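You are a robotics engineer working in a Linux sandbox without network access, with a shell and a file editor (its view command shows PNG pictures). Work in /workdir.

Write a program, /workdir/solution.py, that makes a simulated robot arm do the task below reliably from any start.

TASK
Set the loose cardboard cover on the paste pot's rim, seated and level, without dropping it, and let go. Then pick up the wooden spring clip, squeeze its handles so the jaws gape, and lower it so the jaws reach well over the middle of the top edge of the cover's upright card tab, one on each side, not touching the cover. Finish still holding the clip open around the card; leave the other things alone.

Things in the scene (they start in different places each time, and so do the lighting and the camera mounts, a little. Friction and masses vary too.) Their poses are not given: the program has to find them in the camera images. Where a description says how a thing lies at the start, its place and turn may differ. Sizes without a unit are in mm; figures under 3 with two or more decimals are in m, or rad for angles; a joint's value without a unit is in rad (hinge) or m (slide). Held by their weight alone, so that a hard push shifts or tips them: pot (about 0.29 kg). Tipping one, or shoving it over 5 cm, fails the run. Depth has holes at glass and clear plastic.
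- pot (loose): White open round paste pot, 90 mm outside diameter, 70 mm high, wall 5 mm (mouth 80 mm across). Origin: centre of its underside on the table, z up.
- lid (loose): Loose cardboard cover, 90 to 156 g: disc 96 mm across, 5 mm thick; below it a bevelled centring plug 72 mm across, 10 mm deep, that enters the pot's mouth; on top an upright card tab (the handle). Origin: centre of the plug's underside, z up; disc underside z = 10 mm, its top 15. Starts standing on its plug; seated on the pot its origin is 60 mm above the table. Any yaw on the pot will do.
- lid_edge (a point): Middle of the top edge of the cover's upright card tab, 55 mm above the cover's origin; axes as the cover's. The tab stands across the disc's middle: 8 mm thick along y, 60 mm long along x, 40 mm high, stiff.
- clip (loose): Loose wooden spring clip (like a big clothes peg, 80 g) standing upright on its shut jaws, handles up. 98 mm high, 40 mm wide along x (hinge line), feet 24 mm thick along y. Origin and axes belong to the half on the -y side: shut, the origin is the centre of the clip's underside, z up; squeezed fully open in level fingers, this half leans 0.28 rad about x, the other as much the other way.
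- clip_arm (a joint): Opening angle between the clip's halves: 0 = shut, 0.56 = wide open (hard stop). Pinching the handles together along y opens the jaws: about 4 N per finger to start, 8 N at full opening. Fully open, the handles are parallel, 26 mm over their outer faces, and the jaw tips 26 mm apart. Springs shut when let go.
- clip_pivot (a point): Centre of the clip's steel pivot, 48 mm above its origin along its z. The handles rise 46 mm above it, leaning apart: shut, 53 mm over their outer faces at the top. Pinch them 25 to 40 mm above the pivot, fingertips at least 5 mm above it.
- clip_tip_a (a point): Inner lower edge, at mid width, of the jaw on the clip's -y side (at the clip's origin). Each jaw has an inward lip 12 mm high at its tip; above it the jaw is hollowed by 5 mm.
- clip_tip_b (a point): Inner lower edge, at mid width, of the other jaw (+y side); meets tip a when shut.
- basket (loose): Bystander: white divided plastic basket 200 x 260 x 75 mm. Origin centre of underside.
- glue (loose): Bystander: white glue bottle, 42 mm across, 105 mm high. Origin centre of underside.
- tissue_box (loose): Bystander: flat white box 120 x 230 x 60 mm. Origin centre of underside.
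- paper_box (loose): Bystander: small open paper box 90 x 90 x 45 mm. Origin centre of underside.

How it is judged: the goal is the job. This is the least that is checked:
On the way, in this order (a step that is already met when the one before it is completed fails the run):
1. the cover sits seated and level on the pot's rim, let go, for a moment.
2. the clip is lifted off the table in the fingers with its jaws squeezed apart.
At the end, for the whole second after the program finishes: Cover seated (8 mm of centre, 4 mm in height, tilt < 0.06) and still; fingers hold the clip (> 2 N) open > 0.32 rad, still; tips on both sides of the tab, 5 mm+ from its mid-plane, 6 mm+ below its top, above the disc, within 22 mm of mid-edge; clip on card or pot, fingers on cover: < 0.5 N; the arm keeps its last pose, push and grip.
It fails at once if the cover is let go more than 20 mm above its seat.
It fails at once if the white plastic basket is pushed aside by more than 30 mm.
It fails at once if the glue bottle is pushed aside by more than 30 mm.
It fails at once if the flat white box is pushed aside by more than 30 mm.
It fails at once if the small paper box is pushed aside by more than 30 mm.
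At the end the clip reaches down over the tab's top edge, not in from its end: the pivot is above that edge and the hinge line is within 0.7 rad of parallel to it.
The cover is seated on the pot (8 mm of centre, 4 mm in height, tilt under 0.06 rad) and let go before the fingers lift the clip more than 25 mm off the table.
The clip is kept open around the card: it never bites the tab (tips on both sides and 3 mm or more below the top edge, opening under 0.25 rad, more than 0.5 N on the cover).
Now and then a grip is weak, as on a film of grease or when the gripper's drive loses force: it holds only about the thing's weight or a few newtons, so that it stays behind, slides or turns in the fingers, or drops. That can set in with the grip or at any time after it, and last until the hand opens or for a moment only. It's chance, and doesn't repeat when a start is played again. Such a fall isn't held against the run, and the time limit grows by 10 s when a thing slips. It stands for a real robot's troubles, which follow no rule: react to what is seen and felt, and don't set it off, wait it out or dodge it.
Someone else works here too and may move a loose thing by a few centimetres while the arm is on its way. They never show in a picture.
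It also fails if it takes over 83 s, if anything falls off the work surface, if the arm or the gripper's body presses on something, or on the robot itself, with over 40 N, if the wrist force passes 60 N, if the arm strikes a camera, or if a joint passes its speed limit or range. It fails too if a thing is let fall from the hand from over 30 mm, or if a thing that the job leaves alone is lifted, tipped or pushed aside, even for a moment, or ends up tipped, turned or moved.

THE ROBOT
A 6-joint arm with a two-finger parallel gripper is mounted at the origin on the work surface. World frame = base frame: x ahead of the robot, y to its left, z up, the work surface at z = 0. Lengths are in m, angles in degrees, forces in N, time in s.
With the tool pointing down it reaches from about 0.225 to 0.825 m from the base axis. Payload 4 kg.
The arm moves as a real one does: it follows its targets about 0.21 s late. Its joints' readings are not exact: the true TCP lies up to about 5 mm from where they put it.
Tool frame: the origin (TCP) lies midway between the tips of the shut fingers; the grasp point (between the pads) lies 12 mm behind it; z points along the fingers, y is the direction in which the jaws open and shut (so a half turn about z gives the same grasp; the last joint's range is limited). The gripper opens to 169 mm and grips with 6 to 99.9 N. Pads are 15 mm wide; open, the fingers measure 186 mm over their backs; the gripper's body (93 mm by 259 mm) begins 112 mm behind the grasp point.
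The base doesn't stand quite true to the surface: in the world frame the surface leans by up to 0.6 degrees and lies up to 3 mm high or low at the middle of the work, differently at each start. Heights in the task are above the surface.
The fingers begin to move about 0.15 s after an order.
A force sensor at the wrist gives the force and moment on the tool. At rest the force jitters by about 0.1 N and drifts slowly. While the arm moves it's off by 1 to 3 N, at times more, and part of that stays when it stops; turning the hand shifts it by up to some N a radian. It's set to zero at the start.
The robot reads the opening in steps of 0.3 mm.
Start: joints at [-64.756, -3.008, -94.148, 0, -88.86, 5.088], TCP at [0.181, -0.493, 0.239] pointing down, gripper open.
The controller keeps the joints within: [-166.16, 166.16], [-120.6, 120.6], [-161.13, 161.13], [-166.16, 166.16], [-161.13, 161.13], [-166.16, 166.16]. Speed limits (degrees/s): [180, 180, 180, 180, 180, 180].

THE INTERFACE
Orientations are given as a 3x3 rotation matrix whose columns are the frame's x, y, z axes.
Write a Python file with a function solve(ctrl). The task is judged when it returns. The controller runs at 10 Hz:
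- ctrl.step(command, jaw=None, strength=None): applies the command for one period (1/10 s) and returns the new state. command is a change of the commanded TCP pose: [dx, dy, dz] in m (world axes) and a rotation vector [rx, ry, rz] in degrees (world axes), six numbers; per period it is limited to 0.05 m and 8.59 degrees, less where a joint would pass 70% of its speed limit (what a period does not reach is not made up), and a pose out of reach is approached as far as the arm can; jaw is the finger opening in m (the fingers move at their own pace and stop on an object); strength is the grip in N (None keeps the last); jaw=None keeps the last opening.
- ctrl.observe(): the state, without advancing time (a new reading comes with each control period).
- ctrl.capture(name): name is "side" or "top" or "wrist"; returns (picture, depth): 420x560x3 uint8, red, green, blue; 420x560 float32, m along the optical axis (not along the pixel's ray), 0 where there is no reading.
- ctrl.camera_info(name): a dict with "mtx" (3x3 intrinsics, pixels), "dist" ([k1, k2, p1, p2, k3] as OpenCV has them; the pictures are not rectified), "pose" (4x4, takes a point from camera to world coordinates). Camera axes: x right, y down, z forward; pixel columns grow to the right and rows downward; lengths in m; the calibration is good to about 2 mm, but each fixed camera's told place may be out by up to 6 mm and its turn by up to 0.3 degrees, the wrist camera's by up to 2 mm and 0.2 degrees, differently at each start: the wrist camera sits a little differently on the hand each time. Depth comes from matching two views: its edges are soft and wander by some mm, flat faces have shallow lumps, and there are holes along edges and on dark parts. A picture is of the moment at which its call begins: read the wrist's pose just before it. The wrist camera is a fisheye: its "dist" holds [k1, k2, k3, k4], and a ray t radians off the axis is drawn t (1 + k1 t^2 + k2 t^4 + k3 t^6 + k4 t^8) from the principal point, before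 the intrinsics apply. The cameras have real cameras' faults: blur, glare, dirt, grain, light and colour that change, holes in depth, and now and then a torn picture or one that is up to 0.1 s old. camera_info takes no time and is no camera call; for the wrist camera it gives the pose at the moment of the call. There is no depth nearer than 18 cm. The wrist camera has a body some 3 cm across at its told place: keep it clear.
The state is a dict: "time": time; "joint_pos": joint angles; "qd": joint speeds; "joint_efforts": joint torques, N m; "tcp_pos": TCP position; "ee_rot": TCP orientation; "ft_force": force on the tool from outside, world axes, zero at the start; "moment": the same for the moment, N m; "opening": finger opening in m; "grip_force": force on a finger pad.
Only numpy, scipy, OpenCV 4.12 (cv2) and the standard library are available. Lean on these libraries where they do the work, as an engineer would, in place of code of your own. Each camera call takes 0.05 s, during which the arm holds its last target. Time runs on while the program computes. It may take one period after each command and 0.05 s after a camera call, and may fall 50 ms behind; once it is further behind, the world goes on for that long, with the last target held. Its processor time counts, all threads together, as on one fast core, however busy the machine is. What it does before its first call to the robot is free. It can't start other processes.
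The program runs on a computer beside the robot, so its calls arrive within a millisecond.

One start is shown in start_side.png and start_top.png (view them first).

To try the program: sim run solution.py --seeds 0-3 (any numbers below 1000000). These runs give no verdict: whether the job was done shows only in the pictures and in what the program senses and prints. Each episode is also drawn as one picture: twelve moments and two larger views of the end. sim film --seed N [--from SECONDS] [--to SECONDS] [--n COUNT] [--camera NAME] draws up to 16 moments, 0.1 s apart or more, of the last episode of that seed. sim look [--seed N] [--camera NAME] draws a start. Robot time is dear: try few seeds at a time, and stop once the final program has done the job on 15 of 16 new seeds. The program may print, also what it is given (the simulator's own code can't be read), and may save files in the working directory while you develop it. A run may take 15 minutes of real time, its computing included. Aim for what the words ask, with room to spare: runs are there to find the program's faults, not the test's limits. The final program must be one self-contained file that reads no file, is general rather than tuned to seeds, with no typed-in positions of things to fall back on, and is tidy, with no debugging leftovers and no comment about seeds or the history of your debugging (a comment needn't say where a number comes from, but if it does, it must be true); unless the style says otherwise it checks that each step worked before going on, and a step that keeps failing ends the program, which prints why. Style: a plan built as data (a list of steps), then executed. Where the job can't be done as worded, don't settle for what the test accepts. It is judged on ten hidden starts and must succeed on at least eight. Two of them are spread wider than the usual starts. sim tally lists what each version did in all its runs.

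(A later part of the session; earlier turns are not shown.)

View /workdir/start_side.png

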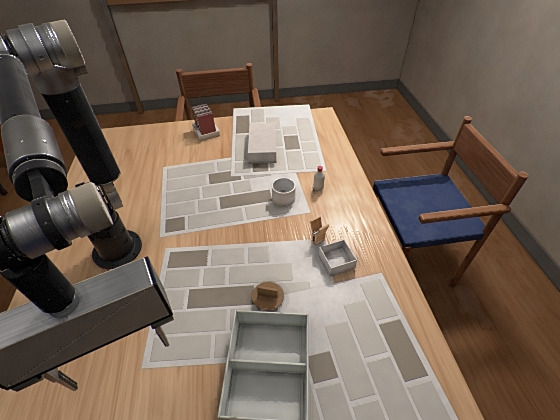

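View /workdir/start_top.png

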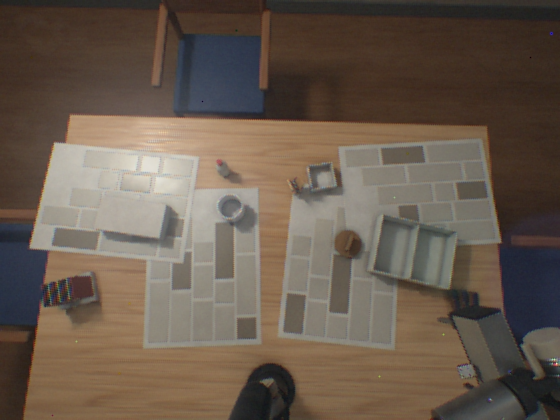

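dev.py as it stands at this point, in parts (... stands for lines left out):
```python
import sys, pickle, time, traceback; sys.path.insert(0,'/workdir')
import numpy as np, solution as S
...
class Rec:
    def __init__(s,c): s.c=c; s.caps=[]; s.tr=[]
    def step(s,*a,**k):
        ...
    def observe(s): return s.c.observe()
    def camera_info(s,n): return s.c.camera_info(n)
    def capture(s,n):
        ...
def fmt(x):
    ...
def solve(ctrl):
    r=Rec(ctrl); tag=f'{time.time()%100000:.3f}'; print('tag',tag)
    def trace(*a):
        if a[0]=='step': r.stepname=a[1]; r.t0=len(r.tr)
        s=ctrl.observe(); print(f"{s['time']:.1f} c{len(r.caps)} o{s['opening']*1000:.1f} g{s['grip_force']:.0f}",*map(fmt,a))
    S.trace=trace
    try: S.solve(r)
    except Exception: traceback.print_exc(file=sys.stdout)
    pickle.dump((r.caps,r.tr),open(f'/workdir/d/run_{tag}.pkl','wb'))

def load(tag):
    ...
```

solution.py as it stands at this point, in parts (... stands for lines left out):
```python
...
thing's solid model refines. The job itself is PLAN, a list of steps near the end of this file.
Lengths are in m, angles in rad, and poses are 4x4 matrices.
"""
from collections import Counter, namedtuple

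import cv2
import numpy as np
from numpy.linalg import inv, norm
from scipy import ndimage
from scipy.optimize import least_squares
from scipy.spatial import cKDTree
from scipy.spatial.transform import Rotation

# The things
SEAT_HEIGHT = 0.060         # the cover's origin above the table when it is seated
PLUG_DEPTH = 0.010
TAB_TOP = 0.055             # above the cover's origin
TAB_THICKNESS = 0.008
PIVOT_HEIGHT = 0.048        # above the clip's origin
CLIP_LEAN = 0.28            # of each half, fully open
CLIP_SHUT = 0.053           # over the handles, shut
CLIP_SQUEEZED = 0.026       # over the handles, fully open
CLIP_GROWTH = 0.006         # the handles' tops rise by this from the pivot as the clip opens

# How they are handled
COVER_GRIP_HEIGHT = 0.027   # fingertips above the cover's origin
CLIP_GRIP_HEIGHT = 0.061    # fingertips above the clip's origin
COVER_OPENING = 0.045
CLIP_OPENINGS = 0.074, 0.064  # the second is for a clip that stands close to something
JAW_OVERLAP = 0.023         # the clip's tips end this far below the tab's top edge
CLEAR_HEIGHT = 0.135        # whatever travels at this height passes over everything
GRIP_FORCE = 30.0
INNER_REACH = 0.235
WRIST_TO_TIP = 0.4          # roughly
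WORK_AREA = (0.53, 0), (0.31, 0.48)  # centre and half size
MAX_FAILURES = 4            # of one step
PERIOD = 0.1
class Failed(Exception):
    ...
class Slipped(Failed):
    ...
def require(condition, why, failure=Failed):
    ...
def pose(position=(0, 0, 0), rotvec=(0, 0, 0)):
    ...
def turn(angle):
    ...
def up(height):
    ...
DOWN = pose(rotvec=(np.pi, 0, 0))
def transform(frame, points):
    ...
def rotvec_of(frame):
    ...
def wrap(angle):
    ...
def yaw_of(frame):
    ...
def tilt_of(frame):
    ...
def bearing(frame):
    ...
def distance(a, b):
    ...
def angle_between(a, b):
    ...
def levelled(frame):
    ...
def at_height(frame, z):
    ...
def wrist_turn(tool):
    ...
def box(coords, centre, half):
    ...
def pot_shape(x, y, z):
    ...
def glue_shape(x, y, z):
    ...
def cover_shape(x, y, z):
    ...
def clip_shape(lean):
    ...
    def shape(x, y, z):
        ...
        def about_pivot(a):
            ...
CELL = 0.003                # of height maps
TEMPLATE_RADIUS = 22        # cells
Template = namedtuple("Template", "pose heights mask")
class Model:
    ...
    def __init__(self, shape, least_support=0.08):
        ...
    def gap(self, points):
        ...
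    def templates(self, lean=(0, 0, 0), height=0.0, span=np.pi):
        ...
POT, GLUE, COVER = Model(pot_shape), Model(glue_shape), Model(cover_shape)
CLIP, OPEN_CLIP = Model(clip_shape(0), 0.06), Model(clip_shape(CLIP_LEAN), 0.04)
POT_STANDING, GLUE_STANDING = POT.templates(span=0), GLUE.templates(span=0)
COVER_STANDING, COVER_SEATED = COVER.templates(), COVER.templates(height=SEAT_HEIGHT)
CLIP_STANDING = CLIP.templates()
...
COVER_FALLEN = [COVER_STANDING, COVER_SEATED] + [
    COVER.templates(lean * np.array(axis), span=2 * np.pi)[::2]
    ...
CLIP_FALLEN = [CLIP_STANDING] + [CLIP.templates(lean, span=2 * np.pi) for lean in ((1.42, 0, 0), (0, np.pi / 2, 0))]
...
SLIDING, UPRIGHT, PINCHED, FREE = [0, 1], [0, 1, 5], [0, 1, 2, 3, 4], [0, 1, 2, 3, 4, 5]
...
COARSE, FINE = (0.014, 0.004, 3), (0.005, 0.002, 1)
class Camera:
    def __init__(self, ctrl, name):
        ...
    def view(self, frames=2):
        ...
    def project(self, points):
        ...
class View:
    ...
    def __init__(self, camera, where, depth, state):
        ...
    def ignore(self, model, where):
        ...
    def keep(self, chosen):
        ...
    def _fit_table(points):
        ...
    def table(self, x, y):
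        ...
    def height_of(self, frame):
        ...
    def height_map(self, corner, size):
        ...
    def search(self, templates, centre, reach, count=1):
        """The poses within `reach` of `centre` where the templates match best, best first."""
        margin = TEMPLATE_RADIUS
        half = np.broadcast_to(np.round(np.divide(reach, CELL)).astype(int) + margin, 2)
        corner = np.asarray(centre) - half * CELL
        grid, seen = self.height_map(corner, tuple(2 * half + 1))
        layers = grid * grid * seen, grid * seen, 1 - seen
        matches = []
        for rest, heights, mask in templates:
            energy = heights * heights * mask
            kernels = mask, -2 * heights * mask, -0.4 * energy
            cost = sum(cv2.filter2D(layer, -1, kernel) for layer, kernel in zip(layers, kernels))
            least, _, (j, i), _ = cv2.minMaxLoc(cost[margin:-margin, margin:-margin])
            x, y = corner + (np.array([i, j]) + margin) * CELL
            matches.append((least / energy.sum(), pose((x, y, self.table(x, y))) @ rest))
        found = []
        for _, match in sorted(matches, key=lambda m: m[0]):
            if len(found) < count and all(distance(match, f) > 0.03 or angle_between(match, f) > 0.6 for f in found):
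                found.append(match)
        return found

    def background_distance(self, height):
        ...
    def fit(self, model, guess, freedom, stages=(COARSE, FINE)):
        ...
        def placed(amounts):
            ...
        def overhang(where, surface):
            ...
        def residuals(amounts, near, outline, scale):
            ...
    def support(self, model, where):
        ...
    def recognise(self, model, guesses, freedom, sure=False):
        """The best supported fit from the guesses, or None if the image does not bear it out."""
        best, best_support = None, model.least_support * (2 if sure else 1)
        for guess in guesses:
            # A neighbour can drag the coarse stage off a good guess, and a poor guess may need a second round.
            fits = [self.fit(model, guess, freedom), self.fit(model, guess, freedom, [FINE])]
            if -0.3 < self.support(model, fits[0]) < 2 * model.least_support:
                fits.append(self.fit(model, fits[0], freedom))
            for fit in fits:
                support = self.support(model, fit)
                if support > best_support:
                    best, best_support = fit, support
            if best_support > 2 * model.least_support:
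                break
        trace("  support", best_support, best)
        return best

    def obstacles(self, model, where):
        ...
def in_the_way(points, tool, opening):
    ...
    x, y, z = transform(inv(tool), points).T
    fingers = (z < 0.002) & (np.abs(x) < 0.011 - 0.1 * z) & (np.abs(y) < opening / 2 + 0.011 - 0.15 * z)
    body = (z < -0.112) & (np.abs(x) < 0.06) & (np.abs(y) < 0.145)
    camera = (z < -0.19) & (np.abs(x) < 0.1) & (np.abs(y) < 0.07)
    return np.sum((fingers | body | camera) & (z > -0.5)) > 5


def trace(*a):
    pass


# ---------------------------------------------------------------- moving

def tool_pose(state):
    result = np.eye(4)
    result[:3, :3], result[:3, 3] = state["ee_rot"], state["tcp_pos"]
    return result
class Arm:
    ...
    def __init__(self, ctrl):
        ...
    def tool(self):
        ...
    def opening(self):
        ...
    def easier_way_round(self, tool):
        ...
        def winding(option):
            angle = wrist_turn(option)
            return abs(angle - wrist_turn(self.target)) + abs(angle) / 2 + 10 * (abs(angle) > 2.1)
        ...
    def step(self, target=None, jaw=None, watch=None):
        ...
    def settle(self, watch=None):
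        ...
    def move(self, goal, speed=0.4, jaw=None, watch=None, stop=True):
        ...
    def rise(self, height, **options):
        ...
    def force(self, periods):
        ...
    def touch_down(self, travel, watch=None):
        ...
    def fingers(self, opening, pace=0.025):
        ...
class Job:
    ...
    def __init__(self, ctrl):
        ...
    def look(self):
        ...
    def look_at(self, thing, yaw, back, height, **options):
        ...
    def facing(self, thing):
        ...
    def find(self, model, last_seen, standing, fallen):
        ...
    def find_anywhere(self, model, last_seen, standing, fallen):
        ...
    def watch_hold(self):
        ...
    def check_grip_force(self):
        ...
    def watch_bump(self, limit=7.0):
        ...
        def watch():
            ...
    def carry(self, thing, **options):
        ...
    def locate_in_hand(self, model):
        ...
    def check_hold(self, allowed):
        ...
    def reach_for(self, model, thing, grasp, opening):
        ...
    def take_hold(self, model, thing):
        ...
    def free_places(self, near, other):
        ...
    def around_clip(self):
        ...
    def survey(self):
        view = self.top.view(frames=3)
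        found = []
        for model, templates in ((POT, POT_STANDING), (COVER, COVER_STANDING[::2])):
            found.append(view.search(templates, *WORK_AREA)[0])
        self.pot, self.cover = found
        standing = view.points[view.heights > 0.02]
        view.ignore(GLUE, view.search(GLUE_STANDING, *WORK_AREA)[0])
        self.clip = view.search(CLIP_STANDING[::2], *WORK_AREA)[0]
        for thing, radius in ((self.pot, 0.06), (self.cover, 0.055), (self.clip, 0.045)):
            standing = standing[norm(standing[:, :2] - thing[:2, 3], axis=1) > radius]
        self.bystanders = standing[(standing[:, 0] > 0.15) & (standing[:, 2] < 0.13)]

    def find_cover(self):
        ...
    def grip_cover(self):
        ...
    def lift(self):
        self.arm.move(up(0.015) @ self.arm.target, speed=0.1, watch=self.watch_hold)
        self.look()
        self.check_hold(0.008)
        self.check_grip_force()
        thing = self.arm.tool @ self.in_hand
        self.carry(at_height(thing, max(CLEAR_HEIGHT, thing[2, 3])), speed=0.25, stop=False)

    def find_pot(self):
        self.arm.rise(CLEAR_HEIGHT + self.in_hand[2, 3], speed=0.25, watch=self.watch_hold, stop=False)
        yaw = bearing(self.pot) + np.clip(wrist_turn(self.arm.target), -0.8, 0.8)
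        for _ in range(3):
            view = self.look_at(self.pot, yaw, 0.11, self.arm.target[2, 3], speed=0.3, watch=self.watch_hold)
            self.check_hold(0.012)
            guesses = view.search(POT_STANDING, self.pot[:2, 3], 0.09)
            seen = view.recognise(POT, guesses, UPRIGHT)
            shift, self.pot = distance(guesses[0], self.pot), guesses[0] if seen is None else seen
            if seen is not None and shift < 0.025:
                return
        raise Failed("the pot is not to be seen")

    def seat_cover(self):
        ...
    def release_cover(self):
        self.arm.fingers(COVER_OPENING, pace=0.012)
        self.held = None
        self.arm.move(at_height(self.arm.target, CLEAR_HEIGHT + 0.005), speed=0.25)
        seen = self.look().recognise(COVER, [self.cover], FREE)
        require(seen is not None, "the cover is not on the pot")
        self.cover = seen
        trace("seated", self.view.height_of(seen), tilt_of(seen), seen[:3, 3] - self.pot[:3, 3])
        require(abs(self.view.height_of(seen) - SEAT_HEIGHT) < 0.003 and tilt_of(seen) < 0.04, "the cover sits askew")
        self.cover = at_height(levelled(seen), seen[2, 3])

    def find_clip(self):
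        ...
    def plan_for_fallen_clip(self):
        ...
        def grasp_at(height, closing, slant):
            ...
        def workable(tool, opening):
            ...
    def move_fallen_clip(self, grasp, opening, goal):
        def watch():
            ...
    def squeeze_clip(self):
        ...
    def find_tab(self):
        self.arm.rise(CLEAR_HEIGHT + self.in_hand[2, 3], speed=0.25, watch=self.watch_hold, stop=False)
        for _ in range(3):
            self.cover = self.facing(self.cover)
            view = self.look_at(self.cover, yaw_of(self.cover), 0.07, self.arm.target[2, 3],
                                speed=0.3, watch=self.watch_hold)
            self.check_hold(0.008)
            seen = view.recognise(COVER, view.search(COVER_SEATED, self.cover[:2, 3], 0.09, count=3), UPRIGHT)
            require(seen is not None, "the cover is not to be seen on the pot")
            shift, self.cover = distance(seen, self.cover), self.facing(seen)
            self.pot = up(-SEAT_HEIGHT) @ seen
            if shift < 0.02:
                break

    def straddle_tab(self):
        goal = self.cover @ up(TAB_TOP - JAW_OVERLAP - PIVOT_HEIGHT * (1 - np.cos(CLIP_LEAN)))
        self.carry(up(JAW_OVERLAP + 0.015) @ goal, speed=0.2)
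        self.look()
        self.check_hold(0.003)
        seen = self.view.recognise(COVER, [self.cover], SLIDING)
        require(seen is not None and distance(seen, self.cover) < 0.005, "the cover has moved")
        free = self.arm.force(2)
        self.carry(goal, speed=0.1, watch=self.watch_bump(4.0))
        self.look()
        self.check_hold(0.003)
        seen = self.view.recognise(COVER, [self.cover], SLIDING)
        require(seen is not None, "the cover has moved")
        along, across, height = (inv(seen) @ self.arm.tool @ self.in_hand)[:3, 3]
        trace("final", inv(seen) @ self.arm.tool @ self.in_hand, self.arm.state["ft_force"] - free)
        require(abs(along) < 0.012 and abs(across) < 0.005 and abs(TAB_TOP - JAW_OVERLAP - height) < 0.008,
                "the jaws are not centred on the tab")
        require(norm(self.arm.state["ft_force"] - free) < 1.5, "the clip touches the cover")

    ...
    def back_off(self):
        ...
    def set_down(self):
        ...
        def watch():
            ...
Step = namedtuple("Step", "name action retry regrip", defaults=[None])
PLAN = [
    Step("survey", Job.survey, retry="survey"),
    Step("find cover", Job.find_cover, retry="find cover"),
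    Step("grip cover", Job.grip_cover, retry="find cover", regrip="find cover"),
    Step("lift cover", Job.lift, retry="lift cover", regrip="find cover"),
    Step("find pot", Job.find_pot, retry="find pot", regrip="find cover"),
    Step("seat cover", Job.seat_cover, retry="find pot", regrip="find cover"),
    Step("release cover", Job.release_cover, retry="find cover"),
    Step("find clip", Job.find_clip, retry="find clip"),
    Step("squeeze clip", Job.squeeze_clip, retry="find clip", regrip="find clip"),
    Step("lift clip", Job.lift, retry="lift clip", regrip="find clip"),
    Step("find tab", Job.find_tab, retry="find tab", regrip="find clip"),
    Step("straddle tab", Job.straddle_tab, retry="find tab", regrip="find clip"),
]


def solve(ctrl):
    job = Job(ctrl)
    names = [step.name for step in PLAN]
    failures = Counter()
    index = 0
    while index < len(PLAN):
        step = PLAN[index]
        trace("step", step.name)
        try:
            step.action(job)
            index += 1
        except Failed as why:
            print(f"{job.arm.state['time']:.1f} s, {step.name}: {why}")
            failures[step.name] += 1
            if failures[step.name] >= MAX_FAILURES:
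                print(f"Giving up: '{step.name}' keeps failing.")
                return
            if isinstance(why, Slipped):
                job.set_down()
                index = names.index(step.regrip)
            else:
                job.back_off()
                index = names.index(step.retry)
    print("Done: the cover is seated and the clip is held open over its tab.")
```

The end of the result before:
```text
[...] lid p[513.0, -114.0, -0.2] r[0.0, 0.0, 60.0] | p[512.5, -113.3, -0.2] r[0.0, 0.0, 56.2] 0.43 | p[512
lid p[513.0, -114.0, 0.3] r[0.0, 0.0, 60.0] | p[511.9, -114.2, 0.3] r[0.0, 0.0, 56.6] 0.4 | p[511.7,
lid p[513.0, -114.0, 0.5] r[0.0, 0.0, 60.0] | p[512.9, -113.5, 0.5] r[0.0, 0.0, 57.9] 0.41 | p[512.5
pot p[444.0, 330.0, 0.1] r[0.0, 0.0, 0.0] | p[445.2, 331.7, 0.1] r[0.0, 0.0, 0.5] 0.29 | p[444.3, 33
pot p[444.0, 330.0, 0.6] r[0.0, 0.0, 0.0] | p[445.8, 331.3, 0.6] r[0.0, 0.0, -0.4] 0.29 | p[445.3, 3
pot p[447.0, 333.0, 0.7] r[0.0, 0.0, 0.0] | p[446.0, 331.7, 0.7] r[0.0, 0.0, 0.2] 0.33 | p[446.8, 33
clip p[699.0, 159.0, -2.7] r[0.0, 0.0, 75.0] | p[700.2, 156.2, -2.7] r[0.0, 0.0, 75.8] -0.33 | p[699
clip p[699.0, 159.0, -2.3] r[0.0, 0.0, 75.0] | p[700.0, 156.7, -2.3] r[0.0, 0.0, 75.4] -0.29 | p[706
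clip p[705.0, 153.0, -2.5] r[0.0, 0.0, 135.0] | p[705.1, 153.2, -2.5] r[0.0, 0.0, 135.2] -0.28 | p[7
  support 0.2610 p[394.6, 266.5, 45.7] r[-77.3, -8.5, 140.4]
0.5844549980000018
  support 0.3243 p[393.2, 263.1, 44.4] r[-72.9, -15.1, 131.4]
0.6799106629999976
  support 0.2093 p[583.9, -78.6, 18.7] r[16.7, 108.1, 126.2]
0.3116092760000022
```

```bash
cd /workdir; python3 - <<'E'
import re
s=open('solution.py').read()
def rep(a,b):
    global s
    assert s.count(a)==1,(s.count(a),a)
    s=s.replace(a,b)
rep("def trace(*a):\n    pass\n\n\n","")
s=re.sub(r"^ +trace\(.*\n","",s,flags=re.M)
rep("                if support > best_support:\n","                if support > best_support * (1 if best is None else 1.1):\n")
rep('''        yaw = bearing(self.pot) + np.clip(wrist_turn(self.arm.target), -0.8, 0.8)
''','''        swing = np.clip(wrist_turn(self.arm.target), -0.8, 0.8)
        if norm(self.pot[:2, 3]) < INNER_REACH + 0.11:      # no room to look at it from the base's side
            swing = np.copysign(1.5, swing)
''')
rep("self.look_at(self.pot, yaw, 0.11, self.arm.target[2, 3], speed=0.3, watch=self.watch_hold)","self.look_at(self.pot, bearing(self.pot) + swing, 0.11, self.arm.target[2, 3],\n                                speed=0.3, watch=self.watch_hold)")
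rep("            self.check_hold(0.008)\n            seen","            self.check_hold(0.005)\n            seen")
s=s.replace("self.check_hold(0.003)","self.check_hold(0.004)")
rep('''        found = []
        for model, templates in ((POT, POT_STANDING), (COVER, COVER_STANDING[::2])):
            found.append(view.search(templates, *WORK_AREA)[0])
        self.pot, self.cover = found
''','''        self.pot = view.search(POT_STANDING, *WORK_AREA)[0]
        self.cover = view.search(COVER_STANDING[::2], *WORK_AREA)[0]
''')
rep("self.cover = at_height(levelled(seen), seen[2, 3])","self.cover = levelled(seen)")
a=s.index("def solve(ctrl):")
s=s[:a]+'''def execute(plan, job):
    names = [step.name for step in plan]
    failures = Counter()
    index = 0
    while index < len(plan):
        step = plan[index]
        try:
            step.action(job)
            index += 1
        except Failed as why:
            print(f"{job.arm.state['time']:.1f} s, {step.name}: {why}")
            failures[step.name] += 1
            require(failures[step.name] < MAX_FAILURES, f"'{step.name}' keeps failing: {why}")
            if isinstance(why, Slipped):
                job.set_down()
                index = names.index(step.regrip)
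            else:
                job.back_off()
                index = names.index(step.retry)


def solve(ctrl):
    try:
        execute(PLAN, Job(ctrl))
        print("Done: the cover is seated and the clip is held open over its tab.")
    except Failed as why:
        print(f"Giving up: {why}")
'''
open('solution.py','w').write(s)
s=open('dev.py').read()
s=s.replace("    S.trace=trace\n",'''    from numpy.linalg import inv
    def wrapstep(st):
        def act(job):
            trace('step',st.name); st.action(job)
            if st.name=='release cover': trace('seated',job.view.height_of(job.cover),job.cover[:3,3]-job.pot[:3,3])
            if st.name=='straddle tab': trace('final',inv(job.cover)@job.arm.tool@job.in_hand,S.DOWN@job.in_hand)
        return st._replace(action=act)
    S.PLAN[:]=[wrapstep(x) for x in S.PLAN]
    rec=S.View.recognise
    def rec2(v,m,*a,**k):
        p=rec(v,m,*a,**k); trace('  support',None if p is None else v.support(m,p),p); return p
    S.View.recognise=rec2
''')
open('dev.py','w').write(s)
E
cat solution.py; awk 'length>120' solution.py
```

```text
"""Seat the cardboard cover on the paste pot, then hold the spring clip open over its tab.

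Things are found in depth images: height-map templates give a first guess, which a fit of the
thing's solid model refines. The job itself is PLAN, a list of steps near the end of this file.
Lengths are in m, angles in rad, and poses are 4x4 matrices.
"""
from collections import Counter, namedtuple

import cv2
import numpy as np
from numpy.linalg import inv, norm
from scipy import ndimage
from scipy.optimize import least_squares
from scipy.spatial import cKDTree
from scipy.spatial.transform import Rotation

# The things
SEAT_HEIGHT = 0.060         # the cover's origin above the table when it is seated
PLUG_DEPTH = 0.010
TAB_TOP = 0.055             # above the cover's origin
TAB_THICKNESS = 0.008
PIVOT_HEIGHT = 0.048        # above the clip's origin
CLIP_LEAN = 0.28            # of each half, fully open
CLIP_SHUT = 0.053           # over the handles, shut
CLIP_SQUEEZED = 0.026       # over the handles, fully open
CLIP_GROWTH = 0.006         # the handles' tops rise by this from the pivot as the clip opens

# How they are handled
COVER_GRIP_HEIGHT = 0.027   # fingertips above the cover's origin
CLIP_GRIP_HEIGHT = 0.061    # fingertips above the clip's origin
COVER_OPENING = 0.045
CLIP_OPENINGS = 0.074, 0.064  # the second is for a clip that stands close to something
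JAW_OVERLAP = 0.023         # the clip's tips end this far below the tab's top edge
CLEAR_HEIGHT = 0.135        # whatever travels at this height passes over everything
GRIP_FORCE = 30.0
INNER_REACH = 0.235
WRIST_TO_TIP = 0.4          # roughly
WORK_AREA = (0.53, 0), (0.31, 0.48)  # centre and half size
MAX_FAILURES = 4            # of one step
PERIOD = 0.1


class Failed(Exception):
    """A step did not do what it should."""


class Slipped(Failed):
    """The grip is not holding the thing as it should."""


def require(condition, why, failure=Failed):
    if not condition:
        raise failure(why)


# ---------------------------------------------------------------- poses

def pose(position=(0, 0, 0), rotvec=(0, 0, 0)):
    result = np.eye(4)
    result[:3, :3] = cv2.Rodrigues(np.array(rotvec, float))[0]
    result[:3, 3] = position
    return result


def turn(angle):
    return pose(rotvec=(0, 0, angle))


def up(height):
    return pose((0, 0, height))


DOWN = pose(rotvec=(np.pi, 0, 0))


def transform(frame, points):
    return points @ frame[:3, :3].T + frame[:3, 3]


def rotvec_of(frame):
    return Rotation.from_matrix(frame[:3, :3]).as_rotvec()


def wrap(angle):
    return (angle + np.pi) % (2 * np.pi) - np.pi


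def yaw_of(frame):
    """The twist of a roughly upright frame about the vertical."""
    return np.arctan2(frame[1, 0] - frame[0, 1], frame[0, 0] + frame[1, 1])


def tilt_of(frame):
    return np.arccos(np.clip(frame[2, 2], -1, 1))


def bearing(frame):
    return np.arctan2(frame[1, 3], frame[0, 3])


def distance(a, b):
    return norm(a[:3, 3] - b[:3, 3])


def angle_between(a, b):
    return norm(rotvec_of(inv(a) @ b))


def levelled(frame):
    return pose(frame[:3, 3], (0, 0, yaw_of(frame)))


def at_height(frame, z):
    return up(z - frame[2, 3]) @ frame


def wrist_turn(tool):
    """How far a tool pose winds the last joint from the middle of its range."""
    return wrap(yaw_of(tool @ DOWN) - bearing(tool))


# ---------------------------------------------------------------- solid models

def box(coords, centre, half):
    """Signed distance to a box, in as many dimensions as there are coordinates."""
    q = np.array([np.abs(v - c) - h for v, c, h in zip(coords, centre, half)])
    return np.sqrt((np.maximum(q, 0) ** 2).sum(0)) + np.minimum(q.max(0), 0)


def pot_shape(x, y, z):
    rz = np.hypot(x, y), z
    return np.minimum(box(rz, (0.0425, 0.035), (0.0025, 0.035)), box(rz, (0, 0.0025), (0.045, 0.0025)))


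def glue_shape(x, y, z):
    rz = np.hypot(x, y), z
    return np.minimum(box(rz, (0, 0.036), (0.021, 0.036)), box(rz, (0, 0.0525), (0.010, 0.0525)))


def cover_shape(x, y, z):
    rz = np.hypot(x, y), z
    return np.minimum.reduce([box(rz, (0, 0.005), (0.036, 0.005)),
                              box(rz, (0, 0.0125), (0.048, 0.0025)),
                              box((x, y, z), (0, 0, 0.035), (0.030, 0.004, 0.020))])


def clip_shape(lean):
    """The clip with both halves leaning by `lean`; its origin is PIVOT_HEIGHT below the pivot."""
    def shape(x, y, z):
        y, z = np.abs(y), z - PIVOT_HEIGHT

        def about_pivot(a):
            return x, y * np.cos(a) + z * np.sin(a), z * np.cos(a) - y * np.sin(a)

        jaw, handle = about_pivot(lean), about_pivot(lean - CLIP_LEAN)
        return np.minimum.reduce([box(jaw, (0, 0.006, -0.042), (0.020, 0.006, 0.006)),
                                  box(jaw, (0, 0.0085, -0.024), (0.020, 0.0035, 0.024)),
                                  box((x, y, z), (0, 0, 0), (0.020, 0.010, 0.004)),
                                  box(handle, (0, 0.010, 0.0255), (0.020, 0.003, 0.0255))])
    return shape


CELL = 0.003                # of height maps
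TEMPLATE_RADIUS = 22        # cells
Template = namedtuple("Template", "pose heights mask")


class Model:
    """A solid: its signed distance, points on its surface and its looks from above."""

    def __init__(self, shape, least_support=0.08):
        self.shape, self.least_support = shape, least_support
        across = np.arange(-0.05, 0.0501, 0.002)
        grid = np.stack(np.meshgrid(across, across, np.arange(-0.002, 0.108, 0.002)), -1).reshape(-1, 3)
        gap = self.gap(grid)
        self.solid = grid[gap < 0.0005]
        skin = grid[np.abs(gap) < 0.0011][::3]
        normals = np.column_stack([self.gap(skin + d) - self.gap(skin - d) for d in np.eye(3) * 1e-4]) / 2e-4
        self.surface = skin - normals * self.gap(skin)[:, None]

    def gap(self, points):
        return self.shape(*points.T)

    def templates(self, lean=(0, 0, 0), height=0.0, span=np.pi):
        """Height maps of the solid, leaning by a rotation vector and resting at `height`, for all yaws."""
        rest = pose(rotvec=lean)
        points = transform(rest, self.solid)
        low, high = points.min(0), points.max(0)
        rest[:3, 3] = -(low[0] + high[0]) / 2, -(low[1] + high[1]) / 2, height - low[2]
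        result = []
        for yaw in np.arange(0, max(span, 0.1), np.pi / 12):
            points = transform(turn(yaw) @ rest, self.solid)
            heights = np.zeros((2 * TEMPLATE_RADIUS + 1,) * 2, np.float32)
            cells = np.round(points[:, :2] / CELL).astype(int) + TEMPLATE_RADIUS
            np.maximum.at(heights, tuple(cells.T), points[:, 2].astype(np.float32))
            heights = (heights + ndimage.maximum_filter(heights, 3)) / 2    # depth images fatten things
            mask = ndimage.distance_transform_edt(heights < 0.003) * CELL < 0.013
            result.append(Template(turn(yaw) @ rest, cv2.GaussianBlur(heights, (0, 0), 0.8), mask.astype(np.float32)))
        return result


POT, GLUE, COVER = Model(pot_shape), Model(glue_shape), Model(cover_shape)
CLIP, OPEN_CLIP = Model(clip_shape(0), 0.06), Model(clip_shape(CLIP_LEAN), 0.04)
POT_STANDING, GLUE_STANDING = POT.templates(span=0), GLUE.templates(span=0)
COVER_STANDING, COVER_SEATED = COVER.templates(), COVER.templates(height=SEAT_HEIGHT)
CLIP_STANDING = CLIP.templates()
# One group of templates for each way a thing may come to rest after a fall
COVER_FALLEN = [COVER_STANDING, COVER_SEATED] + [
    COVER.templates(lean * np.array(axis), span=2 * np.pi)[::2]
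    for lean in (0.45, 0.9) for axis in ((1, 0, 0), (0.7, 0.7, 0), (0.7, -0.7, 0), (0, 1, 0))]
CLIP_FALLEN = [CLIP_STANDING] + [CLIP.templates(lean, span=2 * np.pi) for lean in ((1.42, 0, 0), (0, np.pi / 2, 0))]

# What a fit may change: shifts along (0-2) and turns about (3-5) the thing's own axes
SLIDING, UPRIGHT, PINCHED, FREE = [0, 1], [0, 1, 5], [0, 1, 2, 3, 4], [0, 1, 2, 3, 4, 5]
# Stages of a fit: how near a point must be to count, the gap at which its pull fades, and thinning
COARSE, FINE = (0.014, 0.004, 3), (0.005, 0.002, 1)


# ---------------------------------------------------------------- seeing

class Camera:
    def __init__(self, ctrl, name):
        self.ctrl, self.name = ctrl, name
        info = ctrl.camera_info(name)
        self.mtx, self.dist = info["mtx"], np.asarray(info["dist"], float)
        self.lens = cv2.fisheye if name == "wrist" else cv2
        self.window = np.s_[70:260, 140:420] if name == "wrist" else np.s_[80:370, 70:490]
        rows, columns = np.mgrid[self.window]
        pixels = np.dstack([columns, rows]).reshape(-1, 1, 2).astype(float)
        flat = self.lens.undistortPoints(pixels, self.mtx, self.dist).reshape(-1, 2)
        self.rays = np.column_stack([flat, np.ones(len(flat))])

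    def view(self, frames=2):
        state, where = self.ctrl.observe(), self.ctrl.camera_info(self.name)["pose"]
        stack = np.array([self.ctrl.capture(self.name)[1][self.window] for _ in range(frames)])
        depth = stack.sum(0) / np.maximum((stack > 0).sum(0), 1)
        depth[stack.max(0) - depth > 0.012] = 0
        return View(self, where, depth, state)

    def project(self, points):
        """The (row, column) within the window of points given in camera coordinates."""
        pixels = self.lens.projectPoints(points.reshape(-1, 1, 3), np.zeros(3), np.zeros(3), self.mtx, self.dist)[0]
        return pixels.reshape(-1, 2)[:, ::-1] - [s.start for s in self.window]


class View:
    """One depth image as world points, with the hand taken out and the table's plane fitted."""

    def __init__(self, camera, where, depth, state):
        self.camera, self.where, self.depth = camera, where, depth
        self.tool = tool_pose(state)
        points = transform(where, camera.rays * depth.reshape(-1, 1))
        x, y, z = transform(inv(self.tool), points).T
        beyond_pad = np.abs(y) - state["opening"] / 2
        margin = -0.001 if state["grip_force"] > 1 else 0.004
        fingers = (z < 0.004) & (np.abs(x) < 0.012 - 0.1 * z) & (beyond_pad > -margin) & (beyond_pad < 0.016 - 0.4 * z)
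        fingers = ndimage.binary_dilation(fingers.reshape(depth.shape) & (depth > 0), iterations=3)
        self.plane = self._fit_table(points[depth.ravel() > 0][::7])
        self.relief = (points[:, 2] - self.table(points[:, 0], points[:, 1])).reshape(depth.shape)
        keep = (depth > 0) & ~fingers & (self.relief > -0.02) & (self.relief < 0.3)
        self.points, self.heights = points[keep.ravel()], self.relief[keep]

    def ignore(self, model, where):
        """Takes a thing's points out of later searches and fits."""
        self.keep(model.gap(transform(inv(where), self.points)) > 0.008)

    def keep(self, chosen):
        self.points, self.heights = self.points[chosen], self.heights[chosen]

    @staticmethod
    def _fit_table(points):
        points = points[np.abs(points[:, 2]) < 0.025]
        require(len(points) > 100, "the table is not in view")
        terms = np.column_stack([points[:, :2], np.ones(len(points))])
        plane = np.array([0, 0, np.median(points[:, 2])])
        for band in (0.008, 0.005, 0.004):
            near = np.abs(terms @ plane - points[:, 2]) < band
            plane = np.linalg.lstsq(terms[near], points[near, 2], rcond=None)[0]
        return plane

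    def table(self, x, y):
        return self.plane[0] * x + self.plane[1] * y + self.plane[2]

    def height_of(self, frame):
        return frame[2, 3] - self.table(*frame[:2, 3])

    def height_map(self, corner, size):
        """The highest point in each cell of a grid, and which cells were seen."""
        cells = np.round((self.points[:, :2] - corner) / CELL).astype(int)
        inside = ((cells >= 0) & (cells < size)).all(1)
        grid = np.full(size, -1, np.float32)
        np.maximum.at(grid, tuple(cells[inside].T), self.heights[inside].astype(np.float32))
        gap, nearest = ndimage.distance_transform_edt(grid < -0.5, return_indices=True)
        grid = np.maximum(grid[tuple(nearest)], 0)
        return cv2.GaussianBlur(grid, (0, 0), 0.8), (gap < 1.5).astype(np.float32)

    def search(self, templates, centre, reach, count=1):
        """The poses within `reach` of `centre` where the templates match best, best first."""
        margin = TEMPLATE_RADIUS
        half = np.broadcast_to(np.round(np.divide(reach, CELL)).astype(int) + margin, 2)
        corner = np.asarray(centre) - half * CELL
        grid, seen = self.height_map(corner, tuple(2 * half + 1))
        layers = grid * grid * seen, grid * seen, 1 - seen
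        matches = []
        for rest, heights, mask in templates:
            energy = heights * heights * mask
            kernels = mask, -2 * heights * mask, -0.4 * energy
            cost = sum(cv2.filter2D(layer, -1, kernel) for layer, kernel in zip(layers, kernels))
            least, _, (j, i), _ = cv2.minMaxLoc(cost[margin:-margin, margin:-margin])
            x, y = corner + (np.array([i, j]) + margin) * CELL
            matches.append((least / energy.sum(), pose((x, y, self.table(x, y))) @ rest))
        found = []
        for _, match in sorted(matches, key=lambda m: m[0]):
            if len(found) < count and all(distance(match, f) > 0.03 or angle_between(match, f) > 0.6 for f in found):
                found.append(match)
        return found

    def background_distance(self, height):
        """How many pixels each pixel lies within the region where the camera sees down below `height`."""
        holes = self.depth == 0
        background = ~holes & (self.relief < height)
        background |= holes & ndimage.binary_dilation(background)
        inside, outside = (cv2.distanceTransform(m.astype(np.uint8), cv2.DIST_L2, 5) for m in (background, ~background))
        return np.where(background, inside - 0.5, 0.5 - outside)

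    def fit(self, model, guess, freedom, stages=(COARSE, FINE)):
        """The pose near `guess` that puts the model's surface on the points and its outline off the background."""
        close = (self.heights > 0.007) & (norm(self.points - guess[:3, 3], axis=1) < 0.13)
        points = self.points[close]
        lowest = transform(guess, model.surface)[:, 2].min() - self.table(*guess[:2, 3])
        background = self.background_distance(max(0.007, lowest - 0.008))
        to_camera = inv(self.where)
        pixel = distance(self.where, guess) / self.camera.mtx[0, 0]
        axes = np.diag([0.001] * 3 + [0.03] * 3)[freedom]

        def placed(amounts):
            change = amounts @ axes
            return guess @ pose(change[:3], change[3:])

        def overhang(where, surface):
            pixels = self.camera.project(transform(to_camera @ where, surface))
            return pixel * ndimage.map_coordinates(background, pixels.T, order=1, mode="nearest")

        def residuals(amounts, near, outline, scale):
            where = placed(amounts)
            gaps = np.r_[model.gap(transform(inv(where), near)), np.maximum(overhang(where, outline), 0)] / scale
< truncated lines 347-623 >
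...thing, nearest first."""
        grid = np.mgrid[0.33:0.67:0.02, -0.3:0.31:0.02].reshape(2, -1).T
        room = np.minimum.reduce([cKDTree(self.bystanders[:, :2]).query(grid)[0],
                                  norm(grid - self.pot[:2, 3], axis=1) - 0.05,
                                  norm(grid - other[:2, 3], axis=1) - 0.05])
        cost = norm(grid - near[:2, 3], axis=1) + 10 * np.maximum(0.085 - room, 0)
        return [pose((x, y, self.view.table(x, y))) for x, y in grid[np.argsort(cost)]]

    def around_clip(self):
        """Points on what the hand has to miss on its way to the clip."""
        return np.vstack([self.view.obstacles(CLIP, self.clip),
                          transform(self.cover, COVER.surface), transform(self.pot, POT.surface)])

    # -- steps

    def survey(self):
        view = self.top.view(frames=3)
        self.pot = view.search(POT_STANDING, *WORK_AREA)[0]
        self.cover = view.search(COVER_STANDING[::2], *WORK_AREA)[0]
        standing = view.points[view.heights > 0.02]
        view.ignore(GLUE, view.search(GLUE_STANDING, *WORK_AREA)[0])
        self.clip = view.search(CLIP_STANDING[::2], *WORK_AREA)[0]
        for thing, radius in ((self.pot, 0.06), (self.cover, 0.055), (self.clip, 0.045)):
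            standing = standing[norm(standing[:, :2] - thing[:2, 3], axis=1) > radius]
        self.bystanders = standing[(standing[:, 0] > 0.15) & (standing[:, 2] < 0.13)]

    def find_cover(self):
        self.cover = self.find_anywhere(COVER, self.cover, COVER_STANDING, COVER_FALLEN)
        require(tilt_of(self.cover) < 1.1, "the cover lies with its tab out of reach")

    def grip_cover(self):
        self.cover = self.facing(self.cover)
        self.cover = self.reach_for(COVER, self.cover, up(COVER_GRIP_HEIGHT) @ DOWN, COVER_OPENING)
        self.arm.fingers(0, pace=0.012)
        self.take_hold(COVER, self.cover)
        self.watch_hold()

    def lift(self):
        self.arm.move(up(0.015) @ self.arm.target, speed=0.1, watch=self.watch_hold)
        self.look()
        self.check_hold(0.008)
        self.check_grip_force()
        thing = self.arm.tool @ self.in_hand
        self.carry(at_height(thing, max(CLEAR_HEIGHT, thing[2, 3])), speed=0.25, stop=False)

    def find_pot(self):
        self.arm.rise(CLEAR_HEIGHT + self.in_hand[2, 3], speed=0.25, watch=self.watch_hold, stop=False)
        swing = np.clip(wrist_turn(self.arm.target), -0.8, 0.8)
        if norm(self.pot[:2, 3]) < INNER_REACH + 0.11:      # no room to look at it from the base's side
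            swing = np.copysign(1.5, swing)
        for _ in range(3):
            view = self.look_at(self.pot, bearing(self.pot) + swing, 0.11, self.arm.target[2, 3],
                                speed=0.3, watch=self.watch_hold)
            self.check_hold(0.012)
            guesses = view.search(POT_STANDING, self.pot[:2, 3], 0.09)
            seen = view.recognise(POT, guesses, UPRIGHT)
            shift, self.pot = distance(guesses[0], self.pot), guesses[0] if seen is None else seen
            if seen is not None and shift < 0.025:
                return
        raise Failed("the pot is not to be seen")

    def seat_cover(self):
        seat = pose(self.pot[:3, 3], (0, 0, yaw_of(self.arm.tool @ self.in_hand))) @ up(SEAT_HEIGHT)
        self.carry(up(0.055) @ seat, speed=0.25, stop=False)
        self.carry(up(PLUG_DEPTH + 0.012) @ seat, speed=0.15)
        self.look()
        self.check_hold(0.012)
        self.carry(up(PLUG_DEPTH + 0.003) @ seat, speed=0.1)
        require(self.arm.touch_down(PLUG_DEPTH + 0.009, watch=self.watch_hold), "the cover did not meet the rim")
        self.cover = self.arm.tool @ self.in_hand
        require(self.cover[2, 3] - seat[2, 3] < 0.003, "the plug did not go into the pot's mouth")

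    def release_cover(self):
        self.arm.fingers(COVER_OPENING, pace=0.012)
        self.held = None
        self.arm.move(at_height(self.arm.target, CLEAR_HEIGHT + 0.005), speed=0.25)
        seen = self.look().recognise(COVER, [self.cover], FREE)
        require(seen is not None, "the cover is not on the pot")
        self.cover = seen
        require(abs(self.view.height_of(seen) - SEAT_HEIGHT) < 0.003 and tilt_of(seen) < 0.04, "the cover sits askew")
        self.cover = levelled(seen)

    def find_clip(self):
        for _ in range(3):
            self.clip = self.find_anywhere(CLIP, self.clip, CLIP_STANDING, CLIP_FALLEN)
            if tilt_of(self.clip) < 0.2:
                return
            print("The clip has fallen over; standing it up.")
            self.move_fallen_clip(*self.plan_for_fallen_clip())
        raise Failed("the clip does not stay upright")

    def plan_for_fallen_clip(self):
        """A grasp of the fallen clip, the opening for it and a pose to set the clip down in.

        The hand leans one way to pick the clip up by its jaws and the other way to stand it on its feet.
        Where there is no room for that, the clip is only moved, lying, to where there is.
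        """
        around = np.vstack([self.around_clip(), self.bystanders])
        places = [p for p in self.free_places(self.clip, self.cover)[:250:8] if distance(p, self.pot) > 0.15]
        lying = up(self.view.height_of(self.clip)) @ pose(rotvec=rotvec_of(self.clip))
        axis = np.argmax(np.abs(self.clip[2, :2]))
        underside, lengthwise = -np.sign(self.clip[2, axis]) * np.eye(3)[axis], np.eye(3)[2]
        crosswise = np.cross(underside, lengthwise)

        def grasp_at(height, closing, slant):
            approach = underside * np.sin(slant) - lengthwise * np.cos(slant)
            grasp = pose(height * lengthwise + 0.006 * approach)
            grasp[:3, :3] = np.column_stack([np.cross(closing, approach), closing, approach])
            return inv(self.clip) @ self.arm.easier_way_round(self.clip @ grasp)

        def workable(tool, opening):
            wrist = tool @ up(-WRIST_TO_TIP)
            return 0.3 < norm(wrist[:2, 3]) < 0.8 and abs(wrist_turn(tool)) < 2.1 and not in_the_way(around, tool, opening)

        options = [(grasp_at(0.026, crosswise, tilt_of(self.clip) - lean), 0.060, np.eye(4)) for lean in (0.7, 0.5, 0.3)]
        options += [(grasp_at(0.026, crosswise, tilt_of(self.clip)), 0.054, lying),
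                    (grasp_at(0.047, lengthwise, np.pi / 2), 0.112, lying)]
        for grasp, opening, resting in options:
            if not workable(self.clip @ grasp, opening):
                continue
            # The hand is to lean across the arm's plane, which keeps the wrist clear of its singularity.
            lean_x, lean_y = (lying if resting is lying else grasp)[:2, 2]
            for place in places:
                goals = [place @ turn(bearing(place) + side - np.arctan2(lean_y, lean_x)) @ resting
                         for side in (1.3, -1.3, 1.8, -1.8)]
                goals.sort(key=lambda goal: abs(wrist_turn(goal @ grasp) - wrist_turn(self.clip @ grasp)))
                for goal in goals:
                    if workable(goal @ grasp, opening):
                        return grasp, opening, goal
        raise Failed("the clip lies where the hand cannot get at it")

    def move_fallen_clip(self, grasp, opening, goal):
        def watch():
            require(self.arm.opening > 0.015, "the clip fell again")

        self.arm.move(at_height(self.clip @ grasp @ up(-0.045), CLEAR_HEIGHT), jaw=opening, stop=False)
        self.clip = self.reach_for(CLIP, self.clip, grasp, opening)
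        self.arm.fingers(0, pace=0.012)
        watch()
        self.in_hand = inv(self.arm.tool) @ self.clip
        try:
            self.carry(at_height(self.clip, CLEAR_HEIGHT), speed=0.3, watch=watch, stop=False)
            self.carry(at_height(goal, CLEAR_HEIGHT), speed=0.3, watch=watch, stop=False)
            self.carry(up(0.007) @ goal, speed=0.2, watch=watch)
            self.arm.touch_down(0.013, watch=watch)
        finally:
            self.clip = self.arm.tool @ self.in_hand
        self.arm.fingers(opening, pace=0.01)
        self.arm.move(self.arm.target @ up(-0.06), speed=0.25, stop=False)

    def squeeze_clip(self):
        self.clip = self.facing(self.clip)
        around = self.around_clip()
        options = [(up(CLIP_GRIP_HEIGHT + extra) @ DOWN, opening) for extra in (0, 0.008) for opening in CLIP_OPENINGS]
        grasp, opening = min(options, key=lambda o: in_the_way(around, self.clip @ o[0], o[1]))
        self.clip = self.reach_for(CLIP, self.clip, grasp, opening)
        self.take_hold(OPEN_CLIP, self.clip @ up(-CLIP_GROWTH))
        # The clip grows taller as it opens: the hand rises with it, or the table would lever it sideways.
        self.arm.fingers(CLIP_SHUT - 0.002, pace=0.008)
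        start = self.arm.target
        for s in np.linspace(0, 1, 8)[1:]:
            self.arm.step(up(CLIP_GROWTH * np.sqrt(s)) @ start, jaw=CLIP_SHUT - 0.002 - 0.03 * s * s)
        self.arm.fingers(CLIP_SQUEEZED - 0.011)
        self.watch_hold()

    def find_tab(self):
        self.arm.rise(CLEAR_HEIGHT + self.in_hand[2, 3], speed=0.25, watch=self.watch_hold, stop=False)
        for _ in range(3):
            self.cover = self.facing(self.cover)
            view = self.look_at(self.cover, yaw_of(self.cover), 0.07, self.arm.target[2, 3],
                                speed=0.3, watch=self.watch_hold)
            self.check_hold(0.005)
            seen = view.recognise(COVER, view.search(COVER_SEATED, self.cover[:2, 3], 0.09, count=3), UPRIGHT)
            require(seen is not None, "the cover is not to be seen on the pot")
            shift, self.cover = distance(seen, self.cover), self.facing(seen)
            self.pot = up(-SEAT_HEIGHT) @ seen
            if shift < 0.02:
                break

    def straddle_tab(self):
        goal = self.cover @ up(TAB_TOP - JAW_OVERLAP - PIVOT_HEIGHT * (1 - np.cos(CLIP_LEAN)))
        self.carry(up(JAW_OVERLAP + 0.015) @ goal, speed=0.2)
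        self.look()
        self.check_hold(0.004)
        seen = self.view.recognise(COVER, [self.cover], SLIDING)
        require(seen is not None and distance(seen, self.cover) < 0.005, "the cover has moved")
        free = self.arm.force(2)
        self.carry(goal, speed=0.1, watch=self.watch_bump(4.0))
        self.look()
        self.check_hold(0.004)
        seen = self.view.recognise(COVER, [self.cover], SLIDING)
        require(seen is not None, "the cover has moved")
        along, across, height = (inv(seen) @ self.arm.tool @ self.in_hand)[:3, 3]
        require(abs(along) < 0.012 and abs(across) < 0.005 and abs(TAB_TOP - JAW_OVERLAP - height) < 0.008,
                "the jaws are not centred on the tab")
        require(norm(self.arm.state["ft_force"] - free) < 1.5, "the clip touches the cover")

    # -- recoveries

    def back_off(self):
        """Withdraws the hand, and whatever it holds, from where it is."""
        self.arm.settle()
        self.arm.move(self.arm.target @ up(-0.04), speed=0.2)

    def set_down(self):
        """Puts a slipping thing back on the table if it is still in the fingers, and opens them."""
        is_cover = self.held is COVER
        empty = TAB_THICKNESS / 2 if is_cover else CLIP_SQUEEZED - 0.005
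        grip_height = COVER_GRIP_HEIGHT if is_cover else CLIP_GRIP_HEIGHT

        def watch():
            require(self.arm.opening > empty, "it fell", Slipped)

        try:
            watch()
            aloft = self.view.height_of(self.arm.target) > grip_height + 0.03
            if aloft:
                self.arm.rise(CLEAR_HEIGHT + grip_height, speed=0.3, watch=watch, stop=False)
            self.arm.settle(watch)
            self.look()
            seen = self.locate_in_hand(self.held if self.arm.opening < 0.04 else CLIP)
            self.in_hand = up(0.02) @ self.in_hand if seen is None else seen
            thing = levelled(self.arm.tool @ self.in_hand)
            if aloft:
                place = self.free_places(thing, self.clip if is_cover else self.cover)[0] @ turn(yaw_of(thing))
                self.carry(at_height(place, thing[2, 3]), speed=0.3, watch=watch, stop=False)
            else:
                place = at_height(thing, self.view.table(*thing[:2, 3]))
            if self.view.height_of(thing) > 0.006:
                self.carry(up(0.006) @ place, speed=0.2, watch=watch)
            self.arm.touch_down(0.012 if seen is not None else 0.028, watch=watch)
        except Slipped:
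            self.arm.settle()
        where = levelled(self.arm.tool @ DOWN)
        self.cover, self.clip = (where, self.clip) if is_cover else (self.cover, where)
        self.arm.fingers(COVER_OPENING if is_cover else CLIP_OPENINGS[0], pace=0.008)
        self.held = None


# After a failure the hand backs off and the plan resumes at `retry`;
# after a slip the thing is set down and the plan resumes at `regrip`.
Step = namedtuple("Step", "name action retry regrip", defaults=[None])
PLAN = [
    Step("survey", Job.survey, retry="survey"),
    Step("find cover", Job.find_cover, retry="find cover"),
    Step("grip cover", Job.grip_cover, retry="find cover", regrip="find cover"),
    Step("lift cover", Job.lift, retry="lift cover", regrip="find cover"),
    Step("find pot", Job.find_pot, retry="find pot", regrip="find cover"),
    Step("seat cover", Job.seat_cover, retry="find pot", regrip="find cover"),
    Step("release cover", Job.release_cover, retry="find cover"),
    Step("find clip", Job.find_clip, retry="find clip"),
    Step("squeeze clip", Job.squeeze_clip, retry="find clip", regrip="find clip"),
    Step("lift clip", Job.lift, retry="lift clip", regrip="find clip"),
    Step("find tab", Job.find_tab, retry="find tab", regrip="find clip"),
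    Step("straddle tab", Job.straddle_tab, retry="find tab", regrip="find clip"),
]


def execute(plan, job):
    names = [step.name for step in plan]
    failures = Counter()
    index = 0
    while index < len(plan):
        step = plan[index]
        try:
            step.action(job)
            index += 1
        except Failed as why:
            print(f"{job.arm.state['time']:.1f} s, {step.name}: {why}")
            failures[step.name] += 1
            require(failures[step.name] < MAX_FAILURES, f"'{step.name}' keeps failing: {why}")
            if isinstance(why, Slipped):
                job.set_down()
                index = names.index(step.regrip)
            else:
                job.back_off()
                index = names.index(step.retry)


def solve(ctrl):
    try:
        execute(PLAN, Job(ctrl))
        print("Done: the cover is seated and the clip is held open over its tab.")
    except Failed as why:
        print(f"Giving up: {why}")
        duration = max(1.5 * length / speed, np.sqrt(6 * length / (2.5 * speed)), 1.5 * angle / 1.3, np.sqrt(1.5 * angle))
            return 0.3 < norm(wrist[:2, 3]) < 0.8 and abs(wrist_turn(tool)) < 2.1 and not in_the_way(around, tool, opening)
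        options = [(grasp_at(0.026, crosswise, tilt_of(self.clip) - lean), 0.060, np.eye(4)) for lean in (0.7, 0.5, 0.3)]
```

```bash
cd /workdir; python3 - <<'E'
s=open('solution.py').read()
def rep(a,b):
    global s
    assert s.count(a)==1,(s.count(a),a)
    s=s.replace(a,b)
rep("JAW_OVERLAP = 0.023 ","JAW_OVERLAP = 0.015 ")
rep("CLEAR_HEIGHT = 0.135 ","CLEAR_HEIGHT = 0.140 ")
rep('''        goal = self.cover @ up(TAB_TOP - JAW_OVERLAP - PIVOT_HEIGHT * (1 - np.cos(CLIP_LEAN)))
''','''        on_cover = up(TAB_TOP - JAW_OVERLAP - PIVOT_HEIGHT * (1 - np.cos(CLIP_LEAN)))
        goal = self.cover @ on_cover
''')
rep('''(inv(seen) @ self.arm.tool @ self.in_hand)[:3, 3]
        require(abs(along) < 0.012 and abs(across) < 0.005 and abs(TAB_TOP - JAW_OVERLAP - height) < 0.008,
                "the jaws are not centred on the tab")''','''np.abs(inv(seen @ on_cover) @ self.arm.tool @ self.in_hand)[:3, 3]
        require(along < 0.008 and across < 0.005 and height < 0.004, "the jaws are not centred on the tab")''')
rep('''        require(abs(self.view.height_of(seen) - SEAT_HEIGHT) < 0.003 and tilt_of(seen) < 0.04, "the cover sits askew")
''','''        require(-0.005 < self.view.height_of(seen) - SEAT_HEIGHT < 0.003 and tilt_of(seen) < 0.04
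                and norm((seen - self.pot)[:2, 3]) < 0.007, "the cover is not seated")
''')
rep('''        duration = max(1.5 * length / speed, np.sqrt(6 * length / (2.5 * speed)), 1.5 * angle / 1.3, np.sqrt(1.5 * angle))
''','''        # The profile peaks at 1.5 times the mean speed; the square roots bound the acceleration.
        duration = max(1.5 * length / speed, np.sqrt(2.4 * length / speed),
                       1.5 * angle / TURN_SPEED, np.sqrt(2 * angle / TURN_SPEED))
''')
rep("INNER_REACH = 0.235\n","TURN_SPEED = 1.3\nWRIST_RANGE = 2.1           # how far the last joint is wound either way\nINNER_REACH = 0.235\n")
rep("(abs(angle) > 2.1)","(abs(angle) > WRIST_RANGE)")
rep('''            return 0.3 < norm(wrist[:2, 3]) < 0.8 and abs(wrist_turn(tool)) < 2.1 and not in_the_way(around, tool, opening)
''','''            return (0.3 < norm(wrist[:2, 3]) < 0.8 and abs(wrist_turn(tool)) < WRIST_RANGE
                    and not in_the_way(around, tool, opening))
''')
rep('''0.060, np.eye(4)) for lean in (0.7, 0.5, 0.3)]''','''0.060, np.eye(4))
                   for lean in (0.7, 0.5, 0.3)]''')
rep('''        layers = grid * grid * seen''','''        # The cost is the squared height error under the mask, less a constant, plus a charge for unseen cells.
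        layers = grid * grid * seen''')
rep('''        beyond_pad = np.abs(y) - state["opening"] / 2
        margin = -0.001 if state["grip_force"] > 1 else 0.004
''','''        beyond_pad = np.abs(y) - state["opening"] / 2
        margin = -0.001 if state["grip_force"] > 1 else 0.004      # a held thing's points are kept
''')
open('solution.py','w').write(s)
E
cat > inj_mix.py <<'E'
import sys; sys.path.insert(0,'/workdir')
import dev, solution as S
st={'n':0,'pot':0}
def hook(r,a,k):
    v=int(r.caps[0][1]['pose'][0,3]*1e6)%2
    if r.stepname==('find tab' if v else 'squeeze clip') and len(r.tr)-r.t0==(4 if v else 30) and st['n']==0: st['n']=1
    if st['n']==1:
        if k.get('jaw') and k['jaw']>0.07 and r.tr[-1]['opening']>0.06: st['n']=2
        else: k=dict(k,strength=6)
    return a,k
dev.HOOK=hook
old=S.PLAN[5].action
def seat(job):
    if not st['pot']: st['pot']=1; job.pot=S.pose((0.02,0.012,0))@job.pot
    old(job)
S.PLAN[5]=S.PLAN[5]._replace(action=seat)
solve=dev.solve
E
sim run inj_mix.py --seeds 17-19 | grep -v 'drawn\|support'
```

```text
seed 17: ran (52.25 s, 0.3 s of it while the program computed)
  peaks (forces smoothed over 0.04 s; joint_speed as a share of its limit): {'wrist_N': 8.62, 'joint_speed': 0.32}
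  printed:
    tag 15047.361
    0.0 c0 o169.0 g0 step survey
    0.3 c3 o169.0 g0 step find cover
    3.5 c5 o73.9 g0 step grip cover
    7.1 c9 o7.8 g30 step lift cover
    9.3 c11 o7.8 g30 step find pot
    12.3 c13 o7.8 g30 step seat cover
    16.9 s, seat cover: the plug did not go into the pot's mouth
    18.3 c15 o7.8 g30 step find pot
    20.6 c17 o7.8 g30 step seat cover
    25.9 c19 o7.8 g30 step release cover
    28.1 c21 o45.0 g0 seated 0.0587 [0.0002, 0.0002, 0.0582]
    28.1 c21 o45.0 g0 step find clip
    30.1 c23 o73.9 g0 step squeeze clip
    34.5 s, squeeze clip: the grip is weak
    37.1 c29 o73.9 g0 step find clip
    39.0 c31 o73.9 g0 step squeeze clip
    43.5 c35 o25.6 g30 step lift clip
    45.5 c37 o25.6 g30 step find tab
    47.9 c39 o25.6 g30 step straddle tab
    51.0 c43 o25.6 g30 final p[-0.6, -0.3, 38.6] r[-0.0, 0.6, 0.0] p[0.4, 0.7, -67.4] r[0.2, -0.6, 0.0]
    Done: the cover is seated and the clip is held open over its tab.
seed 18: ran (58.94 s, 0.19 s of it while the program computed)
  peaks (forces smoothed over 0.04 s; joint_speed as a share of its limit): {'wrist_N': 4.75, 'joint_speed': 0.32}; upsets: ['lid was moved 35 mm at 3.0 s']
  printed:
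    tag 15047.435
    0.0 c0 o169.0 g0 step survey
    0.3 c3 o169.0 g0 step find cover
    4.2 c5 o73.9 g0 step grip cover
    8.1 c9 o7.8 g30 step lift cover
    10.3 c11 o7.8 g30 step find pot
    14.0 c13 o7.8 g30 step seat cover
    18.6 s, seat cover: the plug did not go into the pot's mouth
    20.0 c15 o7.8 g30 step find pot
    22.0 c17 o7.8 g30 step seat cover
    27.4 c19 o7.8 g30 step release cover
    29.5 c21 o45.0 g0 seated 0.0582 [0.0004, 0.0003, 0.0579]
    29.5 c21 o45.0 g0 step find clip
    31.7 c23 o73.9 g0 step squeeze clip
    36.2 c27 o25.6 g30 step lift clip
    38.4 c29 o25.6 g30 step find tab
    38.9 s, find tab: the grip is weak
    44.4 c31 o73.9 g0 step find clip
    46.2 c33 o73.9 g0 step squeeze clip
    50.6 c37 o25.6 g30 step lift clip
    52.8 c39 o25.6 g30 step find tab
    54.5 c41 o25.6 g30 step straddle tab
    57.6 c45 o25.6 g30 final p[0.7, -0.2, 38.2] r[-0.2, -0.2, 0.0] p[0.8, -0.8, -68.6] r[-0.8, -0.2, -0.0]
    Done: the cover is seated and the clip is held open over its tab.
seed 19: ran (56.37 s, 0.12 s of it while the program computed)
  peaks (forces smoothed over 0.04 s; joint_speed as a share of its limit): {'wrist_N': 5.73, 'joint_speed': 0.47}
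  printed:
    tag 15047.384
    0.0 c0 o169.0 g0 step survey
    0.3 c3 o169.0 g0 step find cover
    2.8 c5 o73.9 g0 step grip cover
    6.6 c9 o7.8 g30 step lift cover
    8.8 c11 o7.8 g30 step find pot
    11.9 c13 o7.8 g30 step seat cover
    16.2 s, seat cover: the plug did not go into the pot's mouth
    17.6 c15 o7.8 g30 step find pot
    19.7 c17 o7.8 g30 step seat cover
    24.9 c19 o7.8 g30 step release cover
    27.0 c21 o45.0 g0 seated 0.0590 [-0.0003, -0.0001, 0.0594]
    27.0 c21 o45.0 g0 step find clip
    29.0 c23 o73.9 g0 step squeeze clip
    33.6 c27 o25.9 g29 step lift clip
    35.7 c29 o25.9 g29 step find tab
    36.2 s, find tab: the grip is weak
    41.6 c31 o73.9 g0 step find clip
    43.4 c33 o73.9 g0 step squeeze clip
    47.9 c37 o25.6 g30 step lift clip
    50.0 c39 o25.6 g30 step find tab
    52.0 c41 o25.6 g30 step straddle tab
    55.1 c45 o25.6 g30 final p[0.9, -0.2, 38.3] r[0.0, -0.5, -0.0] p[2.4, 1.0, -66.6] r[-0.1, -1.8, 0.0]
    Done: the cover is seated and the clip is held open over its tab.
3 run
```

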